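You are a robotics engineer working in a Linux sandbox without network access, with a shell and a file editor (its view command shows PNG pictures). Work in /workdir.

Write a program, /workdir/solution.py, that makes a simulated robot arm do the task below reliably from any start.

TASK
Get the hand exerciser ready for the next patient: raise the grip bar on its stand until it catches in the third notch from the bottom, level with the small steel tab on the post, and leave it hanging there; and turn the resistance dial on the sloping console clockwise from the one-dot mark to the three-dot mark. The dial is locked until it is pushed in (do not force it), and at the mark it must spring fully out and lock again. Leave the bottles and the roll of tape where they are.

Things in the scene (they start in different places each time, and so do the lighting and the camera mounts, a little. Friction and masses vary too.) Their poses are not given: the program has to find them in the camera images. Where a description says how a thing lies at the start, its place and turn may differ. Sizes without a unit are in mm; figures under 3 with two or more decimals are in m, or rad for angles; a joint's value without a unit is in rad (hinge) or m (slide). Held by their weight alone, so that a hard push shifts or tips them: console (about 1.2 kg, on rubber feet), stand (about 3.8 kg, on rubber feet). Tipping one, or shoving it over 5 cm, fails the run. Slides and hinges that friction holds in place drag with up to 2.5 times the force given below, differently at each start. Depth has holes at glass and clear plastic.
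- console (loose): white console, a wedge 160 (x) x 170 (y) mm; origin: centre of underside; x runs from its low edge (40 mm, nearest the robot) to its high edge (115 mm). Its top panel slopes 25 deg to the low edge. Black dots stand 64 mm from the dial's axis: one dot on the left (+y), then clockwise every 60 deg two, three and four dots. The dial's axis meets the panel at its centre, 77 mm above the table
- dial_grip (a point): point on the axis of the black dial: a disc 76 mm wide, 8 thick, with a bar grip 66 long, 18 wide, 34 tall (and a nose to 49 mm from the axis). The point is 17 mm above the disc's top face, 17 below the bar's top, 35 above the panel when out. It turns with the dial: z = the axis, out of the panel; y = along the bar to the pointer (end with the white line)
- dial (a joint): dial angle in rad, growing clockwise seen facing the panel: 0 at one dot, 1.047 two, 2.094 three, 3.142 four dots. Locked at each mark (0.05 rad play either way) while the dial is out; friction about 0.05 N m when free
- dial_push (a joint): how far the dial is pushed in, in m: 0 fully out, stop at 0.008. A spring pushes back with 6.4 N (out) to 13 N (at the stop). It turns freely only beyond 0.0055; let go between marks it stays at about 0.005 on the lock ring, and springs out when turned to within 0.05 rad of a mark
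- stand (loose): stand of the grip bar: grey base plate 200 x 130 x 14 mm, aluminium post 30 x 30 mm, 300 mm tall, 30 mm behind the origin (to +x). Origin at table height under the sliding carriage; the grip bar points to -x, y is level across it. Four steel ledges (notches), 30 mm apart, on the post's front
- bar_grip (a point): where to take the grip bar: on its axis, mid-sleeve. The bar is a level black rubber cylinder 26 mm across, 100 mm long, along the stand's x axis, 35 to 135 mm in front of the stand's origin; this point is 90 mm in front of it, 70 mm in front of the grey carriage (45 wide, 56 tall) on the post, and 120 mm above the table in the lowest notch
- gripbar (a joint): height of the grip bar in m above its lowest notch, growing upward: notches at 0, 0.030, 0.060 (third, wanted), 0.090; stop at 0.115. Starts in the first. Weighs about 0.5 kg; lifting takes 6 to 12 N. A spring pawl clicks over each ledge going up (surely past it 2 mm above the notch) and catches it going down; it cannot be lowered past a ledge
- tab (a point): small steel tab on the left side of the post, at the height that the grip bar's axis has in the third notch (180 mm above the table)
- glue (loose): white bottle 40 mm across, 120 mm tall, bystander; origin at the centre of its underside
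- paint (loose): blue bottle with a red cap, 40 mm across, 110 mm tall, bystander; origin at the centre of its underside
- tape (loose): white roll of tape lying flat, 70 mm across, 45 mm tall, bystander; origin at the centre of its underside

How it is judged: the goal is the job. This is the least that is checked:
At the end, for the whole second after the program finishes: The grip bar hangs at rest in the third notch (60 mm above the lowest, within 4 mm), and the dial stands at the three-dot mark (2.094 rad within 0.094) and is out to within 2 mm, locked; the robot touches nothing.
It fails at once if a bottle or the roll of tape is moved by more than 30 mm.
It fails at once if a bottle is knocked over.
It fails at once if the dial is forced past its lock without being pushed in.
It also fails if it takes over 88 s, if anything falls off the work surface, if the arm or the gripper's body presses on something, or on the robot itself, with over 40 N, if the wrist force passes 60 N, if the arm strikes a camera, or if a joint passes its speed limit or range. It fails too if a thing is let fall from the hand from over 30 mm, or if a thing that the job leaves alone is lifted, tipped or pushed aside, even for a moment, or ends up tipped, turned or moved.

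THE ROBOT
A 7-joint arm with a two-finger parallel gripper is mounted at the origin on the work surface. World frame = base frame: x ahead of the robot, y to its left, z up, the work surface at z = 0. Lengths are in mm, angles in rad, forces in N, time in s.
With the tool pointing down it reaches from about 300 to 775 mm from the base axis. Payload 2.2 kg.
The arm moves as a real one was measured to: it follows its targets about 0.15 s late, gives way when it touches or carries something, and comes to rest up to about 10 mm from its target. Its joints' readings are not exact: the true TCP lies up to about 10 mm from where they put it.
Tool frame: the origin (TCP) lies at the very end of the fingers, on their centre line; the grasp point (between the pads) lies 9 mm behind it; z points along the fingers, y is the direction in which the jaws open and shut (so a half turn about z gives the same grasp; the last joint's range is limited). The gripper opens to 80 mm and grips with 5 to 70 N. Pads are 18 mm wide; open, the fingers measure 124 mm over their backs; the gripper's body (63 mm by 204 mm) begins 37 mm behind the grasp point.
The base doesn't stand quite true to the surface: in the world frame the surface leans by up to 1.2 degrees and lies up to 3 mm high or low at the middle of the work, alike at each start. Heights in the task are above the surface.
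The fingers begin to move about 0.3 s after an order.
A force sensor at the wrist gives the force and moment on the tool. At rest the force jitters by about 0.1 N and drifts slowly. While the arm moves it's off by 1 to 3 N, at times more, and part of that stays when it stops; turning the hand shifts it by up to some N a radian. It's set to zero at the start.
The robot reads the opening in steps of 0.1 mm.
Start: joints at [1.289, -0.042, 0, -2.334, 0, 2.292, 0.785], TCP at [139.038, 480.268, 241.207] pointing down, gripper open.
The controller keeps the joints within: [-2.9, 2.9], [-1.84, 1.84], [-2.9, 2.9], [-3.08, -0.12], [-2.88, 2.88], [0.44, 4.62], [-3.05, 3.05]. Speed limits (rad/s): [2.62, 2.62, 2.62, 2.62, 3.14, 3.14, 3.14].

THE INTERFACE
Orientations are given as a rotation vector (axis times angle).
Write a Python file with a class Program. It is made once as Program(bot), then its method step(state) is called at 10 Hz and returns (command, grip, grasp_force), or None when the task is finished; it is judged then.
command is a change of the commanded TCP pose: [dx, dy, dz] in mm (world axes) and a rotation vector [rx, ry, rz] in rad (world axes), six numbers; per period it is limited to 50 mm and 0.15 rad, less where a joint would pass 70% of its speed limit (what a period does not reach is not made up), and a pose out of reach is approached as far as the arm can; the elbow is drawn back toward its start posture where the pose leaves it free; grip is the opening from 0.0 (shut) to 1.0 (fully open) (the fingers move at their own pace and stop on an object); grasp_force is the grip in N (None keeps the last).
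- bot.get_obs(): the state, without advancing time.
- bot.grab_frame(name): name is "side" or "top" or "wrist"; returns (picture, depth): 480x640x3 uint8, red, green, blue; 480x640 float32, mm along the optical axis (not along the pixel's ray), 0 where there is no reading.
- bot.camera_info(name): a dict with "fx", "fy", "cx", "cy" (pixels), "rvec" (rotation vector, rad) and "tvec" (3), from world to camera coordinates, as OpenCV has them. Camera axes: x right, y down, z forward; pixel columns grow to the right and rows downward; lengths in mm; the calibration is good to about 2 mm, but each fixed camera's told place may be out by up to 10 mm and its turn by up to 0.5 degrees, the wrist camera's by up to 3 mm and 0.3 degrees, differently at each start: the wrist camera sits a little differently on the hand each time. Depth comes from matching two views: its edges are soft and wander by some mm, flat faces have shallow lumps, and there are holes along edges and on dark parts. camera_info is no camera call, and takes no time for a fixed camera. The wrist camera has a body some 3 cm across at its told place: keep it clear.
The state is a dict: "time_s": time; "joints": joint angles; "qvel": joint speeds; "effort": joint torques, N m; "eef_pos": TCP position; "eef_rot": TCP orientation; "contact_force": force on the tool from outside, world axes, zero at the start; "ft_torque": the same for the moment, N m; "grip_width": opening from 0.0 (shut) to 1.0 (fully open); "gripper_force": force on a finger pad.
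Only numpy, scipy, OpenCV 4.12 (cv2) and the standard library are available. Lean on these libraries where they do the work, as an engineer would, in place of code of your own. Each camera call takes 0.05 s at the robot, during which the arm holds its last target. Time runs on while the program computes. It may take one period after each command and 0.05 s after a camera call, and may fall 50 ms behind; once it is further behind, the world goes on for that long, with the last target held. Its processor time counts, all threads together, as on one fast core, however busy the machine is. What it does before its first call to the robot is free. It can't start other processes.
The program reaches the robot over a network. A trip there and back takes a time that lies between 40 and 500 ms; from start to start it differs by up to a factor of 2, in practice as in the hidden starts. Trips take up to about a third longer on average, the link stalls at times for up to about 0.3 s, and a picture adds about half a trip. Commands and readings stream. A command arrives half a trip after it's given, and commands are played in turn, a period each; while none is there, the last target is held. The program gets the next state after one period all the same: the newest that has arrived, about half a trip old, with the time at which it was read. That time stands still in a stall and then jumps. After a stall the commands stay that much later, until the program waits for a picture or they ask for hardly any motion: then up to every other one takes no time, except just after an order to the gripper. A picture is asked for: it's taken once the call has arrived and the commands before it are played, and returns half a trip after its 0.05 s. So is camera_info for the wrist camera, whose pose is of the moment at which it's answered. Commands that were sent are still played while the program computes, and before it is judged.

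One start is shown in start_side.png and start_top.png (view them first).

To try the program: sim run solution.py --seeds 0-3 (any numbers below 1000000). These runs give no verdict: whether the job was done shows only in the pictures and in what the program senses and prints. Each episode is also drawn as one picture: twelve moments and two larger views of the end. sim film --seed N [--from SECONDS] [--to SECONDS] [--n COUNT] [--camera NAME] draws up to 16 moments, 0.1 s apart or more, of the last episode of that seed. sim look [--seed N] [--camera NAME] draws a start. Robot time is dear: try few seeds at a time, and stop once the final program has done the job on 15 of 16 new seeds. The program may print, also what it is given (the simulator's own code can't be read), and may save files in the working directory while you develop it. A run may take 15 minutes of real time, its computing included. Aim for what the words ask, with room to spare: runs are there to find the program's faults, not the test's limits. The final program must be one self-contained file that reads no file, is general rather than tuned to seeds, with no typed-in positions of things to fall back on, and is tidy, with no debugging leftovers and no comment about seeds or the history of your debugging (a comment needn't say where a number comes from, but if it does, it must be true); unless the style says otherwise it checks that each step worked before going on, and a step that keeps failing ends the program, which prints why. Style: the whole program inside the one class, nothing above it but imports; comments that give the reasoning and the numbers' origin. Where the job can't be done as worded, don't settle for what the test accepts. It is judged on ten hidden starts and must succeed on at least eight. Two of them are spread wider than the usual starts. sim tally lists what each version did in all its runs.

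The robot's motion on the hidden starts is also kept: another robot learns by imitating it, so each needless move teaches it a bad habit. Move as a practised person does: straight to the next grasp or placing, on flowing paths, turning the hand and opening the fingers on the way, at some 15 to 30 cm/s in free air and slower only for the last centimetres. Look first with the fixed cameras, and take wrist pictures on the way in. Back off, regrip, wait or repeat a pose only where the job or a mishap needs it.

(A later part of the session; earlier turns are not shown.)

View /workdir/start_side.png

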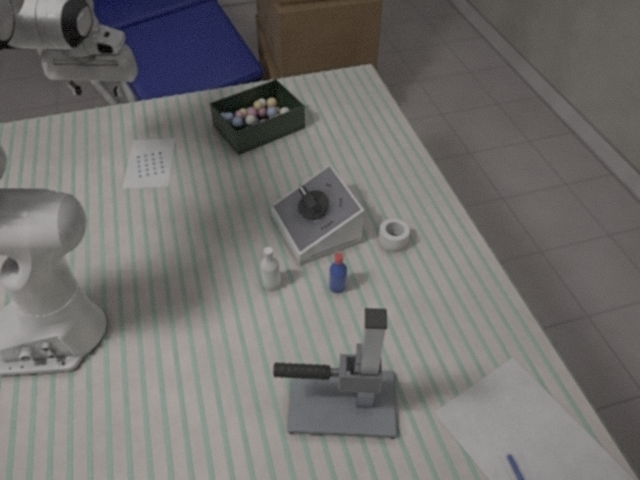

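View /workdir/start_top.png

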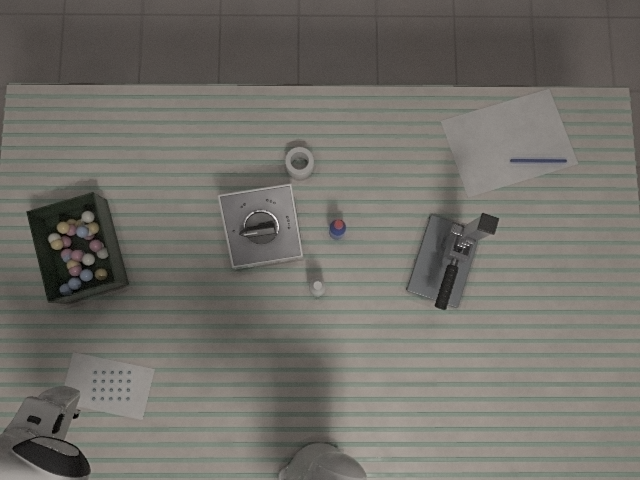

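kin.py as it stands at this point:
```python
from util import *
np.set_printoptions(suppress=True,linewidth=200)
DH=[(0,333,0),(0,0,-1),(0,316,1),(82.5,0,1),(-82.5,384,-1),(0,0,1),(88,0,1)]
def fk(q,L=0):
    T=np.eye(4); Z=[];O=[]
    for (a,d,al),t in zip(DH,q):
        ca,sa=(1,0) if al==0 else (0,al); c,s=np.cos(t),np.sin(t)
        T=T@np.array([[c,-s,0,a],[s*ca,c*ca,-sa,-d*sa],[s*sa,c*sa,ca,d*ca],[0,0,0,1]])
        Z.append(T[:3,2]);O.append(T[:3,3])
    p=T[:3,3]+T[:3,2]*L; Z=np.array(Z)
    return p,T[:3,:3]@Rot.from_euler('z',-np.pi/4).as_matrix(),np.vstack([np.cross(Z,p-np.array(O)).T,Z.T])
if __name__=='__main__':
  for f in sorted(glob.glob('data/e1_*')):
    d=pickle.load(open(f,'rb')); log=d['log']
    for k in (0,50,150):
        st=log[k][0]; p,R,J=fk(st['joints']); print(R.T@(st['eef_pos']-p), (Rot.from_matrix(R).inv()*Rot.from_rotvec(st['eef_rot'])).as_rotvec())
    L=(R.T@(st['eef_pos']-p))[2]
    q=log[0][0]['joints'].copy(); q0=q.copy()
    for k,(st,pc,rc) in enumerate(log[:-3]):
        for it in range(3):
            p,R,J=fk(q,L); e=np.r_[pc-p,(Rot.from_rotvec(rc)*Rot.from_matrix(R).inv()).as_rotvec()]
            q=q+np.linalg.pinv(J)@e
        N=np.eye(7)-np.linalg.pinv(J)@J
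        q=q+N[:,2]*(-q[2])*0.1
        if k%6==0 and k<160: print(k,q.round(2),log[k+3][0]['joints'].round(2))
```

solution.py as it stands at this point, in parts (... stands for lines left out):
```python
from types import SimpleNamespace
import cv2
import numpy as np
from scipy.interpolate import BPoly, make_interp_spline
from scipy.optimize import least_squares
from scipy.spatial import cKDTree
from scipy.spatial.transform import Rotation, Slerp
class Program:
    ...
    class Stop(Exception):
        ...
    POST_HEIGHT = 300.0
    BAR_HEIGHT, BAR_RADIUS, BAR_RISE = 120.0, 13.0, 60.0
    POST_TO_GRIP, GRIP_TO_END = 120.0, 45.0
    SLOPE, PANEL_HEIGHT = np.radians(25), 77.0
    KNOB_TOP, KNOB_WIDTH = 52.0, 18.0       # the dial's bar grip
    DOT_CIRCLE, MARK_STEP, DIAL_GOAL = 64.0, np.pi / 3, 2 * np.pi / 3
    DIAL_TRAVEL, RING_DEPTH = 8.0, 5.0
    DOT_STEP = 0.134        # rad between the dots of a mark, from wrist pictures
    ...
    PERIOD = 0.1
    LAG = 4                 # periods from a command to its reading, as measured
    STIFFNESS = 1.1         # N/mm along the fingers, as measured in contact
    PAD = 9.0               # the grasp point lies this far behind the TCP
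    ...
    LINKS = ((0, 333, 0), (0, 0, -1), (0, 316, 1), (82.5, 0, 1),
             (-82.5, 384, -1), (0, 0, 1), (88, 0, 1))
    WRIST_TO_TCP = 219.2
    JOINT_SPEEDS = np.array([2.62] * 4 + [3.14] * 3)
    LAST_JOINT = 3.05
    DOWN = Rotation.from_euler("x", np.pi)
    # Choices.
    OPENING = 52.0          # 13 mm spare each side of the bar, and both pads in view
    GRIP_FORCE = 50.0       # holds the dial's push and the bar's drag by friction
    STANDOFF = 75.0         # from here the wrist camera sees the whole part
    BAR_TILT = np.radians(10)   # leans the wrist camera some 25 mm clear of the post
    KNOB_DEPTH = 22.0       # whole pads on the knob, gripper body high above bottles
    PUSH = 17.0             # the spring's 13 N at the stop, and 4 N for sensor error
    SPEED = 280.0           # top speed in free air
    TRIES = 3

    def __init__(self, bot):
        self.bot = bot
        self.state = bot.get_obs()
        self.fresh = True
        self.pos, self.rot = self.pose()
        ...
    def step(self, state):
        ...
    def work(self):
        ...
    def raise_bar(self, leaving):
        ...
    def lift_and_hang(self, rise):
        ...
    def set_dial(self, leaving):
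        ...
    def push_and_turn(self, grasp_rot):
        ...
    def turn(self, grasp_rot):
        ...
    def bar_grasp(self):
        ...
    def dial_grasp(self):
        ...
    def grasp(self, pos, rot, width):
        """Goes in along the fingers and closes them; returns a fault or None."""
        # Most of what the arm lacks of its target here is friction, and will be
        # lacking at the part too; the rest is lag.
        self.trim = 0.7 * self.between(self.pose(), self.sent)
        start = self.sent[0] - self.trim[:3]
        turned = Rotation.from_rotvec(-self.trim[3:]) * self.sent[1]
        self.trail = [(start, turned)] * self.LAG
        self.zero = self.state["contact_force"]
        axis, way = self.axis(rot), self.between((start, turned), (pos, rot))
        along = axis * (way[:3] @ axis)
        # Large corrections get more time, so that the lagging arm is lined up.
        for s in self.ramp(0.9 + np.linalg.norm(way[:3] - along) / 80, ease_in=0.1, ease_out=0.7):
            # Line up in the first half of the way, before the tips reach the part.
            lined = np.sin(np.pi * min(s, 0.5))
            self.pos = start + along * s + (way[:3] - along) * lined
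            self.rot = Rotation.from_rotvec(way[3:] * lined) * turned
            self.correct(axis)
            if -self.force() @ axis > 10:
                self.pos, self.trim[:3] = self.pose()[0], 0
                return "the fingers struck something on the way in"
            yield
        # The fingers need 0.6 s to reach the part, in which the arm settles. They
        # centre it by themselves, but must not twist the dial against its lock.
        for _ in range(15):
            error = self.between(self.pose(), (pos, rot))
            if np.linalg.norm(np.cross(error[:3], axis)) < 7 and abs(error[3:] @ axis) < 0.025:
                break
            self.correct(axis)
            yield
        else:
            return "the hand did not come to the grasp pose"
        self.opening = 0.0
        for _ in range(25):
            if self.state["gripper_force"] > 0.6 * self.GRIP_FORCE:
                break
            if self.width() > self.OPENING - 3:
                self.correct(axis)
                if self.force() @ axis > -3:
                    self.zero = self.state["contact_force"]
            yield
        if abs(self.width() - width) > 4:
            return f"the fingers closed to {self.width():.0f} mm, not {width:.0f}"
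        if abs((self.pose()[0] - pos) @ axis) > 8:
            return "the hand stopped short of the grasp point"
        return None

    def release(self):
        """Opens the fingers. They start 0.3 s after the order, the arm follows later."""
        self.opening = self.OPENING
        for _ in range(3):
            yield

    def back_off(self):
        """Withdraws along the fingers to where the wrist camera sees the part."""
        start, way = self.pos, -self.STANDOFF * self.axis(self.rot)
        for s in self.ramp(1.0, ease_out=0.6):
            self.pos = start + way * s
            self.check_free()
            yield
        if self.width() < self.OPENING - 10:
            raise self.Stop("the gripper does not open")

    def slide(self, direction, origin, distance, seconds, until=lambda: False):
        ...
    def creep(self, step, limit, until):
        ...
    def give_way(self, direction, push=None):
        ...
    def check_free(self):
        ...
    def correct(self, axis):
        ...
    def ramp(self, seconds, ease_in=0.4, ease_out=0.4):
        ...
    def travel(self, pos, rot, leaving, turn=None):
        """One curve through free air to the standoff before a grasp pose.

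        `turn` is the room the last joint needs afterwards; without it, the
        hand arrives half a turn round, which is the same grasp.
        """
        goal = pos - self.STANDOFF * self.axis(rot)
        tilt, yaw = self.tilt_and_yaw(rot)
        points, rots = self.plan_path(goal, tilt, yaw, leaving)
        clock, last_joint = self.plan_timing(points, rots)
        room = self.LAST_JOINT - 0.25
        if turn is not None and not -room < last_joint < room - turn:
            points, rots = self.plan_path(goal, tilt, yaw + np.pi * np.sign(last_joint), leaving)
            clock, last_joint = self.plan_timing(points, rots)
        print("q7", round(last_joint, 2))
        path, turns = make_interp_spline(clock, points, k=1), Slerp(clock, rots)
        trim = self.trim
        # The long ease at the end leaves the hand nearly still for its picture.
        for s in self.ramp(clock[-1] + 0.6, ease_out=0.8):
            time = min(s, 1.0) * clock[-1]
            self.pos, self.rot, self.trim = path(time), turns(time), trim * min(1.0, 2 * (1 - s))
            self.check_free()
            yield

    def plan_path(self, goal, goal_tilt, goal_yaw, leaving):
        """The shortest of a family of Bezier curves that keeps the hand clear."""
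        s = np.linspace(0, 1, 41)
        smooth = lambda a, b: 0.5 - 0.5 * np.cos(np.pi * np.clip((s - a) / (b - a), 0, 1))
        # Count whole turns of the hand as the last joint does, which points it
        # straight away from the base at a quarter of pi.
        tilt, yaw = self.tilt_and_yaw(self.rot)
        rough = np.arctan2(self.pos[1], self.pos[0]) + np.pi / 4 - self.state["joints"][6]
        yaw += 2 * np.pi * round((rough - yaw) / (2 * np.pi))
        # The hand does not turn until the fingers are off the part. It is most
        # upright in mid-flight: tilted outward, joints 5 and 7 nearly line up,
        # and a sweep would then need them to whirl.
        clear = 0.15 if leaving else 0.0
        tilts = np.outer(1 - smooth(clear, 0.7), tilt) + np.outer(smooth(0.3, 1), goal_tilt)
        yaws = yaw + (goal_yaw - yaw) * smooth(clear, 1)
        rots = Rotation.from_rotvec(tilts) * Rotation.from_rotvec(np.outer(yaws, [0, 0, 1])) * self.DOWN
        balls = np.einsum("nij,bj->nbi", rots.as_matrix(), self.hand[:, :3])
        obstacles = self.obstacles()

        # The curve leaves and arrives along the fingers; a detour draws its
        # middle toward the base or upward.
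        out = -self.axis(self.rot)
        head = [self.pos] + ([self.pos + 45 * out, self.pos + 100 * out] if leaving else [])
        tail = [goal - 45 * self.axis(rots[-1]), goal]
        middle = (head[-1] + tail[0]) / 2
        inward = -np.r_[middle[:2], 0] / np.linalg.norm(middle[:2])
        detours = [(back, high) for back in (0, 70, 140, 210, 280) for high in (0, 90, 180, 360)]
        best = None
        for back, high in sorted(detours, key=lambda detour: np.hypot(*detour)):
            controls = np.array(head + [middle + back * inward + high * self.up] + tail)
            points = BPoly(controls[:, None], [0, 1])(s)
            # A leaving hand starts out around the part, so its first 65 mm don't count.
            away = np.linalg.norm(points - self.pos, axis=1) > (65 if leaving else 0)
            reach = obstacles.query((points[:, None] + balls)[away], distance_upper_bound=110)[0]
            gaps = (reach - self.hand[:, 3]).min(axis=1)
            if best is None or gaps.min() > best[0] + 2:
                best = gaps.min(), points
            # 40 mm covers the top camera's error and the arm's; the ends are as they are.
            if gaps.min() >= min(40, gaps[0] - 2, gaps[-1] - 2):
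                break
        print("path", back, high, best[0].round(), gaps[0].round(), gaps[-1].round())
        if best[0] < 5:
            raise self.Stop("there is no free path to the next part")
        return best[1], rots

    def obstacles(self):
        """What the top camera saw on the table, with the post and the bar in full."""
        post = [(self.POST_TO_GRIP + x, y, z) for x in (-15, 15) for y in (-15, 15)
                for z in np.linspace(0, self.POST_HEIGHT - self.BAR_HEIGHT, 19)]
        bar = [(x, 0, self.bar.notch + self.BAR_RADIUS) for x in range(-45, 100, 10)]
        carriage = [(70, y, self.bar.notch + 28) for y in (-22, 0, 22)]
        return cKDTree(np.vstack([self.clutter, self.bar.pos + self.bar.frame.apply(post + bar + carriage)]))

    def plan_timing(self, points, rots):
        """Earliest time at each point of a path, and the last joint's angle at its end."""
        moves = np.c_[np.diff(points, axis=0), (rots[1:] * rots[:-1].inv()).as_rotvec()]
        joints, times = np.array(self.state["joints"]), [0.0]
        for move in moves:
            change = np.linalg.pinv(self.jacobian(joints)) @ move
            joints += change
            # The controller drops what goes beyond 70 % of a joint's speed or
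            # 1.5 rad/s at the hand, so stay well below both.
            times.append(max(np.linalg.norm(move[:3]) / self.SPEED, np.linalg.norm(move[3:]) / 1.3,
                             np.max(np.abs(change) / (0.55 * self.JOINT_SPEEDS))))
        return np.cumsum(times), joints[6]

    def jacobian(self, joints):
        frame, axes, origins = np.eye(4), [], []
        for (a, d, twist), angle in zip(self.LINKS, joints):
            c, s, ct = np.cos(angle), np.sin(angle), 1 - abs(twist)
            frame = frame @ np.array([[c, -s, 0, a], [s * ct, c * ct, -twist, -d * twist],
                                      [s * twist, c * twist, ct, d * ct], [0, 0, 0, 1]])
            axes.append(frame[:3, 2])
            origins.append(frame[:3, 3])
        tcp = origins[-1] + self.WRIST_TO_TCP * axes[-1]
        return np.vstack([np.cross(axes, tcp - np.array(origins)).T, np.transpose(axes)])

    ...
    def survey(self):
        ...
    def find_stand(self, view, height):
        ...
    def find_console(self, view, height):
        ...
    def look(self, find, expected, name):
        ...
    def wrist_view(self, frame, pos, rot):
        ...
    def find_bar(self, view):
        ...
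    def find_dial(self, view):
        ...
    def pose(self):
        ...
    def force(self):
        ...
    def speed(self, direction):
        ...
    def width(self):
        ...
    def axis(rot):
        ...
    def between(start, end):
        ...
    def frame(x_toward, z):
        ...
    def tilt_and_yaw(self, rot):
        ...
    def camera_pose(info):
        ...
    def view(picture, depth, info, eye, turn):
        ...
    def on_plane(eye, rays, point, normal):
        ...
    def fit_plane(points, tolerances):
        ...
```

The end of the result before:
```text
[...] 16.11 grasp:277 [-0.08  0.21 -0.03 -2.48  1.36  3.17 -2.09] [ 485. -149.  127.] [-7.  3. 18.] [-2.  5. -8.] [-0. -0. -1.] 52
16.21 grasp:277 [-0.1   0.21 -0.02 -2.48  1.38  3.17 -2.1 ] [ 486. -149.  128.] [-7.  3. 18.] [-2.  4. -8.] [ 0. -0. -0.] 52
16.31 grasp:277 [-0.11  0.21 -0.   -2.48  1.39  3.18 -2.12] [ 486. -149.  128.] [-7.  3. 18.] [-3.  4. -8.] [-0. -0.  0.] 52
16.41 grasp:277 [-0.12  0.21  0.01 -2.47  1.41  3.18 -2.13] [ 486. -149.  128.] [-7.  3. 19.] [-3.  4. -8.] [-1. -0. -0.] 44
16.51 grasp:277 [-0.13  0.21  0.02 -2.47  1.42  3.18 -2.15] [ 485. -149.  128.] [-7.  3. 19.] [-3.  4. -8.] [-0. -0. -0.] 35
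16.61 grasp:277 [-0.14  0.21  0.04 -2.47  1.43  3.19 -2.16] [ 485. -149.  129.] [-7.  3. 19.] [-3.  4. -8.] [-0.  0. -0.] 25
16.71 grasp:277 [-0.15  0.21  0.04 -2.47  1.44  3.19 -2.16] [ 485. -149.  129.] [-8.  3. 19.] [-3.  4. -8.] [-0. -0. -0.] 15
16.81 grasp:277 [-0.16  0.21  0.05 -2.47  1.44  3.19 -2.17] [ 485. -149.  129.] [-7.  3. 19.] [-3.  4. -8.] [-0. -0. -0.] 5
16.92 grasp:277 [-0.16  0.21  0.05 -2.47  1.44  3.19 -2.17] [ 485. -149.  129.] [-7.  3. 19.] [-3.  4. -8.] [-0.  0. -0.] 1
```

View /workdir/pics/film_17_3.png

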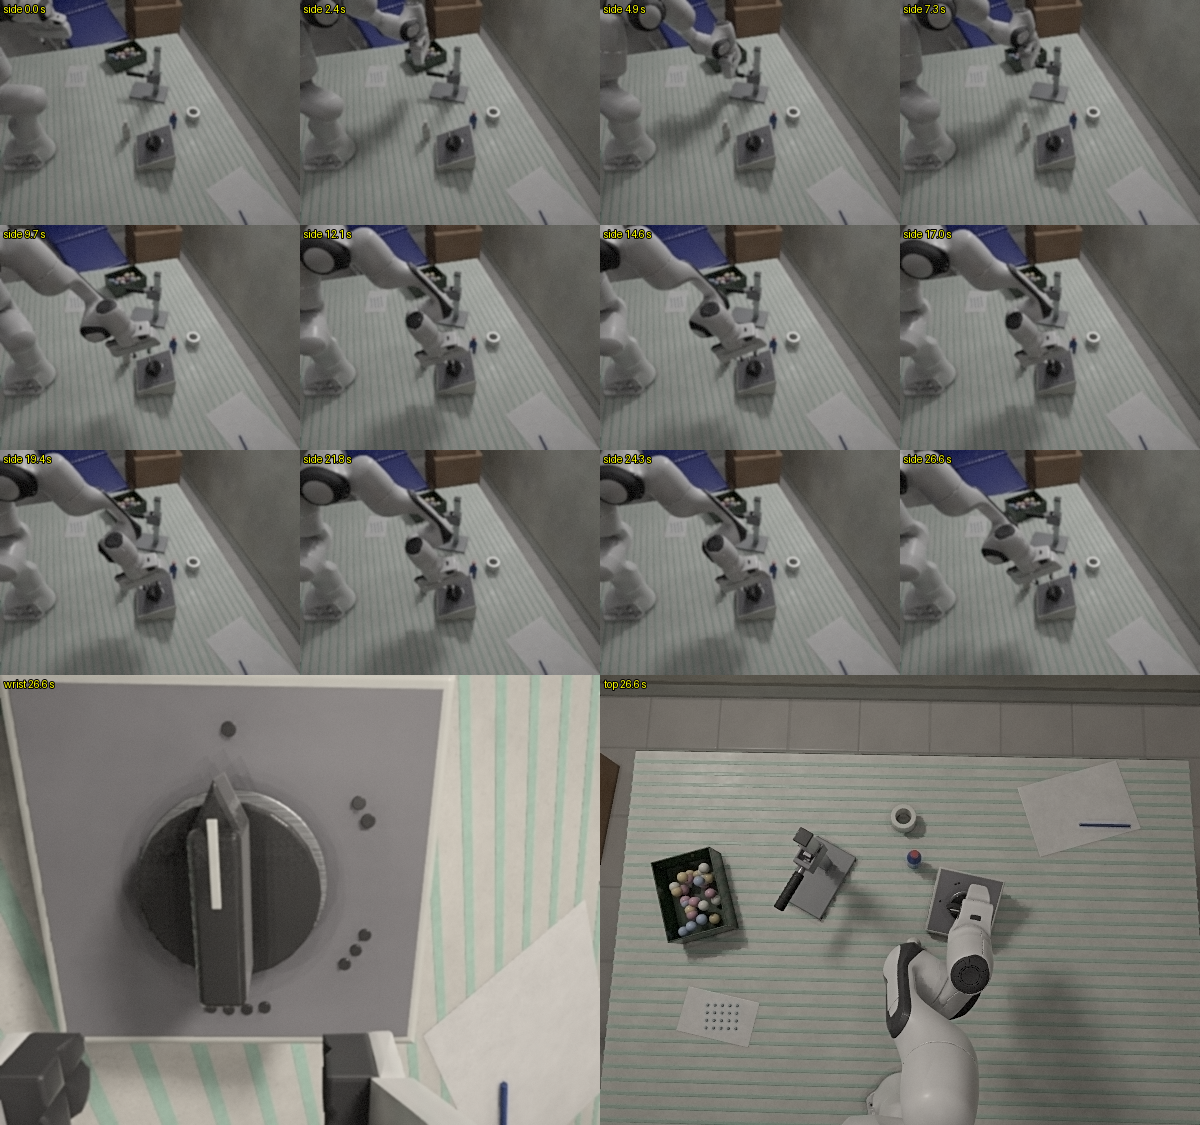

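```bash
cd /workdir; cat > sing.py <<'E'
from kin import *
np.set_printoptions(precision=2)
L=219.2
def ik(q,p,R,pull=0,it=4):
    for _ in range(it):
        pp,RR,J=fk(q,L); e=np.r_[p-pp,(R*Rot.from_matrix(RR).inv()).as_rotvec()]
        q=q+np.linalg.pinv(J)@e
    if pull:
        N=np.eye(7)-np.linalg.pinv(J)@J; g=np.zeros(7); g[[2,4]]=-q[[2,4]]
        d=N@g*pull; q=q+d*min(1,0.025/max(1e-9,np.abs(d).max()))
    return q
Kq=np.diag([40,30,50,25,35,25,10.]); Kx=np.diag([400,400,400,15,15,15.])
if __name__=='__main__':
  for r in (480,525,580,650):
    for dy in (-30,-15,-8,0,4,8,12,16,22,30,45):
        az=np.radians(-17); yaw=az+np.radians(dy)
        R=Rot.from_euler('ZY',[yaw,-np.radians(25)])*Rot.from_euler('z',np.pi/2)*Rot.from_euler('x',np.pi); z=R.apply([0,0,1])
        g=np.array([r*np.cos(az),r*np.sin(az),80])-30*z
        q=np.array([0.3,0,0,-2.3,0,2.3,-0.3]); p0,R0,_=fk(q,L); R0=Rot.from_matrix(R0); rv=(R*R0.inv()).as_rotvec()
        for s in np.linspace(0,1,30): q=ik(q,p0+(g-75*z-p0)*s,Rot.from_rotvec(rv*s)*R0,0.2,2)
        q1=q.copy(); mx=0
        for s in np.linspace(0,1,16)[1:]:
            qq=ik(q,g-75*z*(1-s),R,0.2); mx=max(mx,np.abs(qq-q).max()/5); q=qq
        for _ in range(8): q=ik(q,g,R,0.2)
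        J=fk(q,L)[2].copy(); rate=np.linalg.pinv(J)@np.r_[z,0,0,0]
        J[:3]/=1000; K=np.linalg.inv(J@np.linalg.inv(Kq+J.T@Kx@J)@J.T); w=K@np.r_[z*0.015,0,0,0]
        print(r,dy,q1,q,'rad/mm appr %.4f push %.4f'%(mx,np.abs(rate).max()),'15mm: F',R.inv().apply(w[:3]).round(0),'M',R.inv().apply(w[3:]))
E
python3 sing.py
```

```text
480 -30 [-0.46 -0.13  0.16 -2.74 -0.93  2.9   0.61] [-0.26  0.16 -0.13 -2.56 -1.42  2.98  1.04] rad/mm appr 0.0078 push 0.0055 15mm: F [ -9. -18.  36.] M [-14.78   7.87   0.79]
480 -15 [-0.64 -0.14  0.26 -2.81 -0.79  3.08  0.18] [-0.47  0.19  0.01 -2.52 -1.67  3.1   0.98] rad/mm appr 0.0176 push 0.0076 15mm: F [-14. -45.  56.] M [-31.65  11.86   1.14]
480 -8 [-0.6  -0.14  0.23 -2.85 -0.52  3.15 -0.19] [-0.74  0.21  0.26 -2.5  -1.78  3.12  0.92] rad/mm appr 0.0403 push 0.0074 15mm: F [-10. -48.  54.] M [-33.87   9.04   1.07]
480 0 [-0.26 -0.14 -0.07 -2.88 -0.13  3.17 -0.69] [-0.3   0.18  0.01 -2.76  0.01  3.38 -0.79] rad/mm appr 0.0101 push 0.0041 15mm: F [ 0. -1. 17.] M [-1.87 -0.19 -0.  ]
480 4 [-0.04 -0.15 -0.26 -2.88  0.06  3.17 -0.93] [ 2.26 -0.24 -2.42 -2.7   0.74  3.39 -1.53] rad/mm appr 0.0952 push 0.0046 15mm: F [14. 24. 32.] M [ 11.49 -14.82  -0.36]
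480 8 [ 0.14 -0.16 -0.43 -2.87  0.22  3.16 -1.15] [ 2.13 -0.26 -2.31 -2.7   0.72  3.38 -1.61] rad/mm appr 0.0504 push 0.0049 15mm: F [16. 38. 51.] M [ 19.32 -20.71  -0.43]
480 12 [ 0.27 -0.17 -0.55 -2.86  0.36  3.14 -1.35] [ 2.03 -0.27 -2.25 -2.71  0.64  3.36 -1.63] rad/mm appr 0.0393 push 0.0067 15mm: F [15. 44. 75.] M [ 22.91 -24.63  -0.43]
480 16 [ 0.34 -0.18 -0.63 -2.84  0.48  3.11 -1.54] [ 1.95 -0.28 -2.2  -2.72  0.55  3.34 -1.64] rad/mm appr 0.0379 push 0.0080 15mm: F [11. 43. 99.] M [ 22.7  -25.84  -0.39]
480 22 [ 0.37 -0.18 -0.66 -2.81  0.63  3.05 -1.8 ] [ 0.14  0.18 -0.32 -2.54  1.59  2.98 -2.58] rad/mm appr 0.0225 push 0.0061 15mm: F [  7. -22.  41.] M [-16.8   -7.08  -0.8 ]
480 30 [ 0.28 -0.16 -0.59 -2.76  0.77  2.95 -2.07] [-0.17  0.16 -0.04 -2.55  1.44  2.95 -2.62] rad/mm appr 0.0139 push 0.0056 15mm: F [  8. -17.  36.] M [-13.98  -7.37  -0.77]
480 45 [ 0.04 -0.11 -0.44 -2.68  0.82  2.74 -2.4 ] [-0.4   0.16  0.11 -2.55  1.2   2.84 -2.7 ] rad/mm appr 0.0074 push 0.0040 15mm: F [ 4. -7. 24.] M [-6.93 -5.16 -0.52]
525 -30 [-0.28 -0.01 -0.01 -2.6  -0.91  2.87  0.59] [ 0.02  0.26 -0.39 -2.46 -1.14  3.03  0.82] rad/mm appr 0.0051 push 0.0037 15mm: F [ -5. -13.  23.] M [-11.26   3.6    0.5 ]
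525 -15 [-0.38 -0.02  0.01 -2.66 -0.83  3.04  0.21] [ 0.14  0.3  -0.56 -2.5  -1.06  3.23  0.47] rad/mm appr 0.0081 push 0.0045 15mm: F [ -2. -40.  28.] M [-28.28  -2.6    0.48]
525 -8 [-0.39 -0.02  0.01 -2.7  -0.64  3.1  -0.1 ] [ 0.08  0.29 -0.49 -2.56 -0.74  3.29  0.04] rad/mm appr 0.0108 push 0.0040 15mm: F [ 1. -4. 17.] M [-4.35 -0.99  0.09]
525 0 [-0.21 -0.03 -0.09 -2.74 -0.03  3.15 -0.76] [-0.3   0.26  0.   -2.62  0.01  3.31 -0.79] rad/mm appr 0.0046 push 0.0037 15mm: F [-0.  0. 15.] M [-1.32  0.16  0.  ]
525 4 [-0.05 -0.03 -0.19 -2.73  0.35  3.14 -1.16] [-0.53  0.27  0.32 -2.59  0.5   3.31 -1.31] rad/mm appr 0.0174 push 0.0038 15mm: F [-0. -0. 15.] M [-1.84  0.03 -0.05]
525 8 [ 0.02 -0.02 -0.24 -2.7   0.61  3.11 -1.45] [-0.62  0.29  0.48 -2.52  0.99  3.28 -1.84] rad/mm appr 0.0157 push 0.0044 15mm: F [-10. -62.  35.] M [-41.45  13.93  -0.35]
525 12 [ 0.04 -0.02 -0.26 -2.68  0.75  3.07 -1.65] [-0.62  0.29  0.48 -2.48  1.16  3.24 -2.07] rad/mm appr 0.0130 push 0.0048 15mm: F [  3. -86.  53.] M [-58.91   5.6   -0.88]
525 16 [ 0.03 -0.02 -0.26 -2.66  0.83  3.03 -1.8 ] [-0.59  0.28  0.43 -2.47  1.22  3.18 -2.2 ] rad/mm appr 0.0108 push 0.0053 15mm: F [  8. -58.  45.] M [-40.77  -1.62  -0.91]
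525 22 [ 0.   -0.02 -0.26 -2.64  0.89  2.96 -1.98] [-0.58  0.27  0.39 -2.46  1.21  3.11 -2.3 ] rad/mm appr 0.0085 push 0.0045 15mm: F [  8. -29.  32.] M [-22.13  -3.8   -0.71]
525 30 [-0.06 -0.01 -0.24 -2.6   0.9   2.87 -2.16] [-0.57  0.26  0.34 -2.46  1.16  3.02 -2.4 ] rad/mm appr 0.0064 push 0.0037 15mm: F [  5. -14.  24.] M [-11.66  -3.8   -0.53]
525 45 [-0.18  0.01 -0.2  -2.53  0.86  2.7  -2.41] [-0.59  0.25  0.29 -2.44  1.02  2.86 -2.55] rad/mm appr 0.0055 push 0.0033 15mm: F [ 2. -4. 17.] M [-4.52 -2.86 -0.32]
580 -30 [-0.1   0.12 -0.18 -2.44 -0.78  2.86  0.48] [ 0.25  0.4  -0.55 -2.37 -0.51  3.07  0.31] rad/mm appr 0.0051 push 0.0032 15mm: F [ 2.  8. 17.] M [ 4.75  2.86 -0.11]
580 -15 [-0.15  0.1  -0.19 -2.51 -0.64  3.01  0.06] [ 0.11  0.38 -0.4  -2.43 -0.2   3.19 -0.26] rad/mm appr 0.0056 push 0.0032 15mm: F [-6. 10. 21.] M [ 4.68  9.54 -0.07]
580 -8 [-0.17  0.1  -0.16 -2.54 -0.41  3.07 -0.27] [-0.05  0.36 -0.23 -2.44 -0.05  3.22 -0.55] rad/mm appr 0.0054 push 0.0032 15mm: F [-8.  4. 17.] M [ 1.15  9.   -0.03]
580 0 [-0.25  0.1  -0.04 -2.56  0.03  3.1  -0.81] [-0.3   0.35  0.   -2.44  0.    3.23 -0.79] rad/mm appr 0.0034 push 0.0033 15mm: F [-0.  1. 13.] M [-0.84  0.09 -0.  ]
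580 4 [-0.29  0.1   0.03 -2.56  0.27  3.09 -1.09] [-0.42  0.35  0.12 -2.44  0.03  3.23 -0.91] rad/mm appr 0.0038 push 0.0033 15mm: F [ 4.  2. 14.] M [-0.28 -4.97  0.01]
580 8 [-0.31  0.1   0.06 -2.54  0.47  3.07 -1.34] [-0.54  0.36  0.23 -2.44  0.07  3.22 -1.04] rad/mm appr 0.0054 push 0.0032 15mm: F [ 7.  5. 17.] M [ 1.24 -8.52  0.03]
580 12 [-0.31  0.1   0.06 -2.52  0.61  3.03 -1.54] [-0.63  0.37  0.33 -2.43  0.18  3.21 -1.22] rad/mm appr 0.0060 push 0.0032 15mm: F [ 6.  8. 18.] M [ 3.33 -8.89  0.04]
580 16 [-0.3   0.1   0.05 -2.5   0.7   2.99 -1.7 ] [-0.69  0.38  0.41 -2.42  0.33  3.18 -1.43] rad/mm appr 0.0062 push 0.0032 15mm: F [ 4.  9. 18.] M [ 4.69 -6.97  0.06]
580 22 [-0.3   0.11  0.03 -2.47  0.78  2.93 -1.89] [-0.76  0.38  0.48 -2.39  0.48  3.14 -1.69] rad/mm appr 0.0061 push 0.0032 15mm: F [ 0.  9. 17.] M [ 4.71 -4.2   0.08]
580 30 [-0.31  0.12  0.   -2.44  0.82  2.84 -2.08] [-0.81  0.39  0.52 -2.37  0.58  3.06 -1.93] rad/mm appr 0.0057 push 0.0032 15mm: F [-2.  6. 15.] M [ 3.36 -2.08  0.07]
580 45 [-0.37  0.15 -0.01 -2.36  0.8   2.67 -2.34] [-0.76  0.38  0.44 -2.3   0.69  2.88 -2.29] rad/mm appr 0.0046 push 0.0030 15mm: F [-2.  1. 13.] M [-0.09 -0.9  -0.03]
650 -30 [ 0.02  0.28 -0.29 -2.23 -0.53  2.83  0.28] [ 0.14  0.52 -0.43 -2.14 -0.26  2.98  0.09] rad/mm appr 0.0036 push 0.0028 15mm: F [ 1.  5. 14.] M [ 2.32  2.2  -0.11]
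650 -15 [-0.06  0.26 -0.23 -2.3  -0.34  2.97 -0.18] [-0.02  0.5  -0.27 -2.18 -0.11  3.08 -0.35] rad/mm appr 0.0031 push 0.0029 15mm: F [-2.  5. 14.] M [ 1.22  3.38 -0.08]
650 -8 [-0.14  0.26 -0.15 -2.32 -0.18  3.   -0.46] [-0.14  0.49 -0.16 -2.19 -0.05  3.1  -0.56] rad/mm appr 0.0030 push 0.0030 15mm: F [-2.  3. 13.] M [ 0.2   2.41 -0.05]
650 0 [-0.27  0.25 -0.02 -2.33  0.03  3.02 -0.81] [-0.3   0.48 -0.   -2.2   0.    3.11 -0.79] rad/mm appr 0.0030 push 0.0030 15mm: F [-0.  2. 12.] M [-0.36  0.03 -0.  ]
650 4 [-0.33  0.25  0.04 -2.32  0.14  3.01 -0.98] [-0.38  0.48  0.08 -2.2   0.03  3.11 -0.9 ] rad/mm appr 0.0030 push 0.0030 15mm: F [ 1.  3. 12.] M [-0.21 -1.27  0.02]
650 8 [-0.39  0.26  0.1  -2.32  0.24  3.   -1.16] [-0.45  0.49  0.15 -2.19  0.06  3.1  -1.02] rad/mm appr 0.0031 push 0.0030 15mm: F [ 1.  3. 13.] M [ 0.2  -2.34  0.05]
650 12 [-0.43  0.26  0.14 -2.3   0.34  2.98 -1.32] [-0.53  0.49  0.22 -2.19  0.09  3.09 -1.14] rad/mm appr 0.0031 push 0.0030 15mm: F [ 2.  4. 13.] M [ 0.77 -3.04  0.07]
650 16 [-0.46  0.26  0.17 -2.29  0.42  2.95 -1.48] [-0.59  0.5   0.29 -2.18  0.13  3.08 -1.26] rad/mm appr 0.0035 push 0.0029 15mm: F [ 1.  5. 14.] M [ 1.35 -3.32  0.08]
650 22 [-0.48  0.27  0.18 -2.26  0.52  2.9  -1.68] [-0.67  0.51  0.36 -2.17  0.19  3.04 -1.44] rad/mm appr 0.0040 push 0.0029 15mm: F [ 0.  5. 14.] M [ 2.02 -3.06  0.1 ]
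650 30 [-0.5   0.28  0.18 -2.22  0.6   2.82 -1.9 ] [-0.73  0.52  0.42 -2.14  0.27  2.98 -1.67] rad/mm appr 0.0041 push 0.0028 15mm: F [-1.  5. 14.] M [ 2.23 -2.07  0.1 ]
650 45 [-0.53  0.31  0.15 -2.13  0.63  2.64 -2.2 ] [-0.75  0.54  0.43 -2.07  0.41  2.82 -2.05] rad/mm appr 0.0036 push 0.0026 15mm: F [-3.  3. 12.] M [ 1.23 -0.66  0.07]
```

```bash
cd /workdir; cat > edit3.py <<'E'
s=open('solution.py').read()
def rep(a,b):
    global s
    assert s.count(a)==1,a
    s=s.replace(a,b)
def sec(a,b,new):
    global s
    i=s.index(a); j=s.index(b,i); s=s[:i]+new+s[j:]
sec("        along = axis * (way[:3] @ axis)","        self.opening = 0.0",'''        along = axis * (way[:3] @ axis)
        # Line up in the first half of the way, before the tips reach the part.
        s = np.linspace(0, 1, 21)[:, None]
        lined = np.sin(np.pi * np.minimum(s, 0.5))
        points = start + along * s + (way[:3] - along) * lined
        rots = Rotation.from_rotvec(way[3:] * lined) * turned
        for _ in self.follow(points, rots, self.NEAR_SPEED, ease_in=0.1, ease_out=0.7):
            self.correct(axis)
            if -self.force() @ axis > 10:
                self.pos, self.trim[:3] = self.pose()[0], 0
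                return "the fingers struck something on the way in"
            yield
        # The fingers need 0.6 s to reach the part, in which the arm settles. They
        # centre it by themselves, but must not twist the dial against its lock.
        for _ in range(30):
            error = self.between(self.pose(), (pos, rot))
            short, speed = error[:3] @ axis, self.speed(axis)
            if (np.linalg.norm(np.cross(error[:3], axis)) < 7 and abs(error[3:] @ axis) < 0.025
                    and abs(short) < 4 + 0.1 * speed):
                break
            self.correct(axis)
            if self.fresh and speed < 15 and -self.force() @ axis < 5:
                self.trim[:3] += axis * np.clip(0.25 * short, -3, 3)
            yield
        else:
            return "the hand did not come to the grasp pose"
''')
rep("""        if abs((self.pose()[0] - pos) @ axis) > 8:
            return "the hand stopped short of the grasp point"
""","")
rep("""            if self.state["gripper_force"] > 0.6 * self.GRIP_FORCE:
""","""            if self.state["gripper_force"] > 0.6 * self.GRIP_FORCE or self.width() < width - 4:
""")
rep("""        \"\"\"Opens the fingers. They start 0.3 s after the order, the arm follows later.\"\"\"
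        self.opening = self.OPENING
        for _ in range(3):
""","""        \"\"\"Opens the fingers, which let go before the lagging arm starts its next move.\"\"\"
        self.opening = self.OPENING
        for _ in range(2):
""")
rep("""        start, way = self.pos, -self.STANDOFF * self.axis(self.rot)
        for s in self.ramp(1.0, ease_out=0.6):
            self.pos = start + way * s
""","""        points = self.pos - np.outer(np.linspace(0, self.STANDOFF, 11), self.axis(self.rot))
        for _ in self.follow(points, Rotation.concatenate([self.rot] * 11), self.NEAR_SPEED, 0.4, 0.6):
""")
sec("        clock, last_joint = self.plan_timing(points, rots)\n        room","    def plan_path",'''        if turn is not None:
            last_joint, room = self.joint_path(points, rots)[-1, 6], self.LAST_JOINT - 0.25
            print("q7", round(last_joint, 2))
            if not -room < last_joint < room - turn:
                points, rots = self.plan_path(goal, tilt, yaw + np.pi * np.sign(last_joint), leaving)
        # The trim belongs to the place that is left. The long ease at the end
        # leaves the hand nearly still for its picture.
        trim = self.trim
        for s in self.follow(points, rots, self.SPEED, ease_in=0.4, ease_out=0.8):
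            self.trim = trim * min(1.0, 2 * (1 - s))
            self.check_free()
            yield

    def follow(self, points, rots, speed, ease_in, ease_out):
        """Sets the wanted pose along a path, as fast as hand and joints allow; yields the progress."""
        # The controller drops what goes beyond 1.5 rad/s at the hand or 70 % of a
        # joint's speed. Joints are the limit where the wrist straightens out, as
        # it does over a console that is near and faces the robot.
        turns = (rots[1:] * rots[:-1].inv()).magnitude()
        joints = np.abs(np.diff(self.joint_path(points, rots), axis=0)) / (0.5 * self.JOINT_SPEEDS)
        times = np.c_[np.linalg.norm(np.diff(points, axis=0), axis=1) / speed, turns / 1.3, joints].max(axis=1)
        clock = np.r_[0, np.cumsum(times)]
        path, turn = make_interp_spline(clock, points, k=1), Slerp(clock, rots)
        for s in self.ramp(clock[-1] + (ease_in + ease_out) / 2, ease_in, ease_out).clip(0, 1):
            self.pos, self.rot = path(s * clock[-1]), turn(s * clock[-1])
            yield s

''')
sec("    def plan_timing","    def jacobian",'''    def joint_path(self, points, rots):
        """The joints along a path; like the controller, it moves them as little as it can."""
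        joints = [np.array(self.state["joints"])]
        for move in np.c_[np.diff(points, axis=0), (rots[1:] * rots[:-1].inv()).as_rotvec()]:
            joints.append(joints[-1] + np.linalg.pinv(self.jacobian(joints[-1])) @ move)
        return np.array(joints)

''')
rep("    SPEED = 280.0           # top speed in free air\n","    SPEED, NEAR_SPEED = 280.0, 140.0    # top speeds in free air and within the standoff\n")
open('solution.py','w').write(s)
E
python3 edit3.py; cat solution.py devtail.py > dev.py; sim run dev.py --seeds 3,7; python3 summ.py 2
for s in $(seq 8 55); do cp $(sim look --seed $s --camera top | cut -d' ' -f2) data/look_$s.png; done
python3 -c "
import cv2,numpy as np
I=[]
for s in range(8,56):
  i=cv2.imread(f'data/look_{s}.png')[100:400,100:540].copy(); cv2.putText(i,str(s),(5,290),0,1,(0,0,255),2); I.append(cv2.resize(i,None,fx=.75,fy=.75))
cv2.imwrite('m2.png',np.vstack([np.hstack(I[k:k+6]) for k in range(0,48,6)]))"
```

View /workdir/m2.png

```text
seed 3: ran (20.58 s)
  peaks (forces smoothed over 0.04 s; joint_speed as a share of its limit): {'wrist_N': 25.67, 'joint_speed': 0.68}
  printed:
    path 0 0 55.0 inf 55.0
    bar height 119.8
    path 0 0 32.0 32.0 55.0
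    q7 -0.56
    dial 7 0.015 -0.01 50.2 0.3
    Done: the bar hangs in the third notch and the dial is locked at three dots.
    /workdir/data/r_1799220332268209279.pkl
seed 7: ran (19.16 s)
  peaks (forces smoothed over 0.04 s; joint_speed as a share of its limit): {'wrist_N': 18.74, 'joint_speed': 0.52}
  printed:
    path 0 0 54.0 inf 54.0
    bar height 120.7
    path 0 0 32.0 32.0 58.0
    q7 -1.34
    dial 8 0.061 -0.007 50.5 1.02
    Done: the bar hangs in the third notch and the dial is locked at three dots.
    /workdir/data/r_1799220330640339154.pkl
seed 3 drawn, picture: /workdir/pics/film_19_3.png
seed 7 drawn, picture: /workdir/pics/film_19_7.png
2 run
40339154 T 17.1 BAR pre[ 1.3  0.  -6.1] peak 71.0 end 59.9 Fz -13..6 Fxy 8.0 n23 
     DIAL pre[ 3.1 -0.8 30.3] a0 -0.009 depth 8.5..10.5 end 6.4 push 12..17 side 4.2 Mz 0.16 ang 2.106 n50 q7 -1.43..0.51 freeF 7.8 moved(console x4,post) - - 9.1 - 0.0
68209279 T 18.6 BAR pre[ 1.   1.1 -6.7] peak 70.6 end 60.1 Fz -14..11 Fxy 12.8 n22 
     DIAL pre[ 1.3 -2.3 30.7] a0 -0.004 depth 8.2..8.5 end 1.9 push 13..26 side 4.2 Mz 0.06 ang 2.103 n48 q7 -2.31..-0.36 freeF 8.6 moved(console x4,post) - 1.7 1.2 0.9 0.3
```

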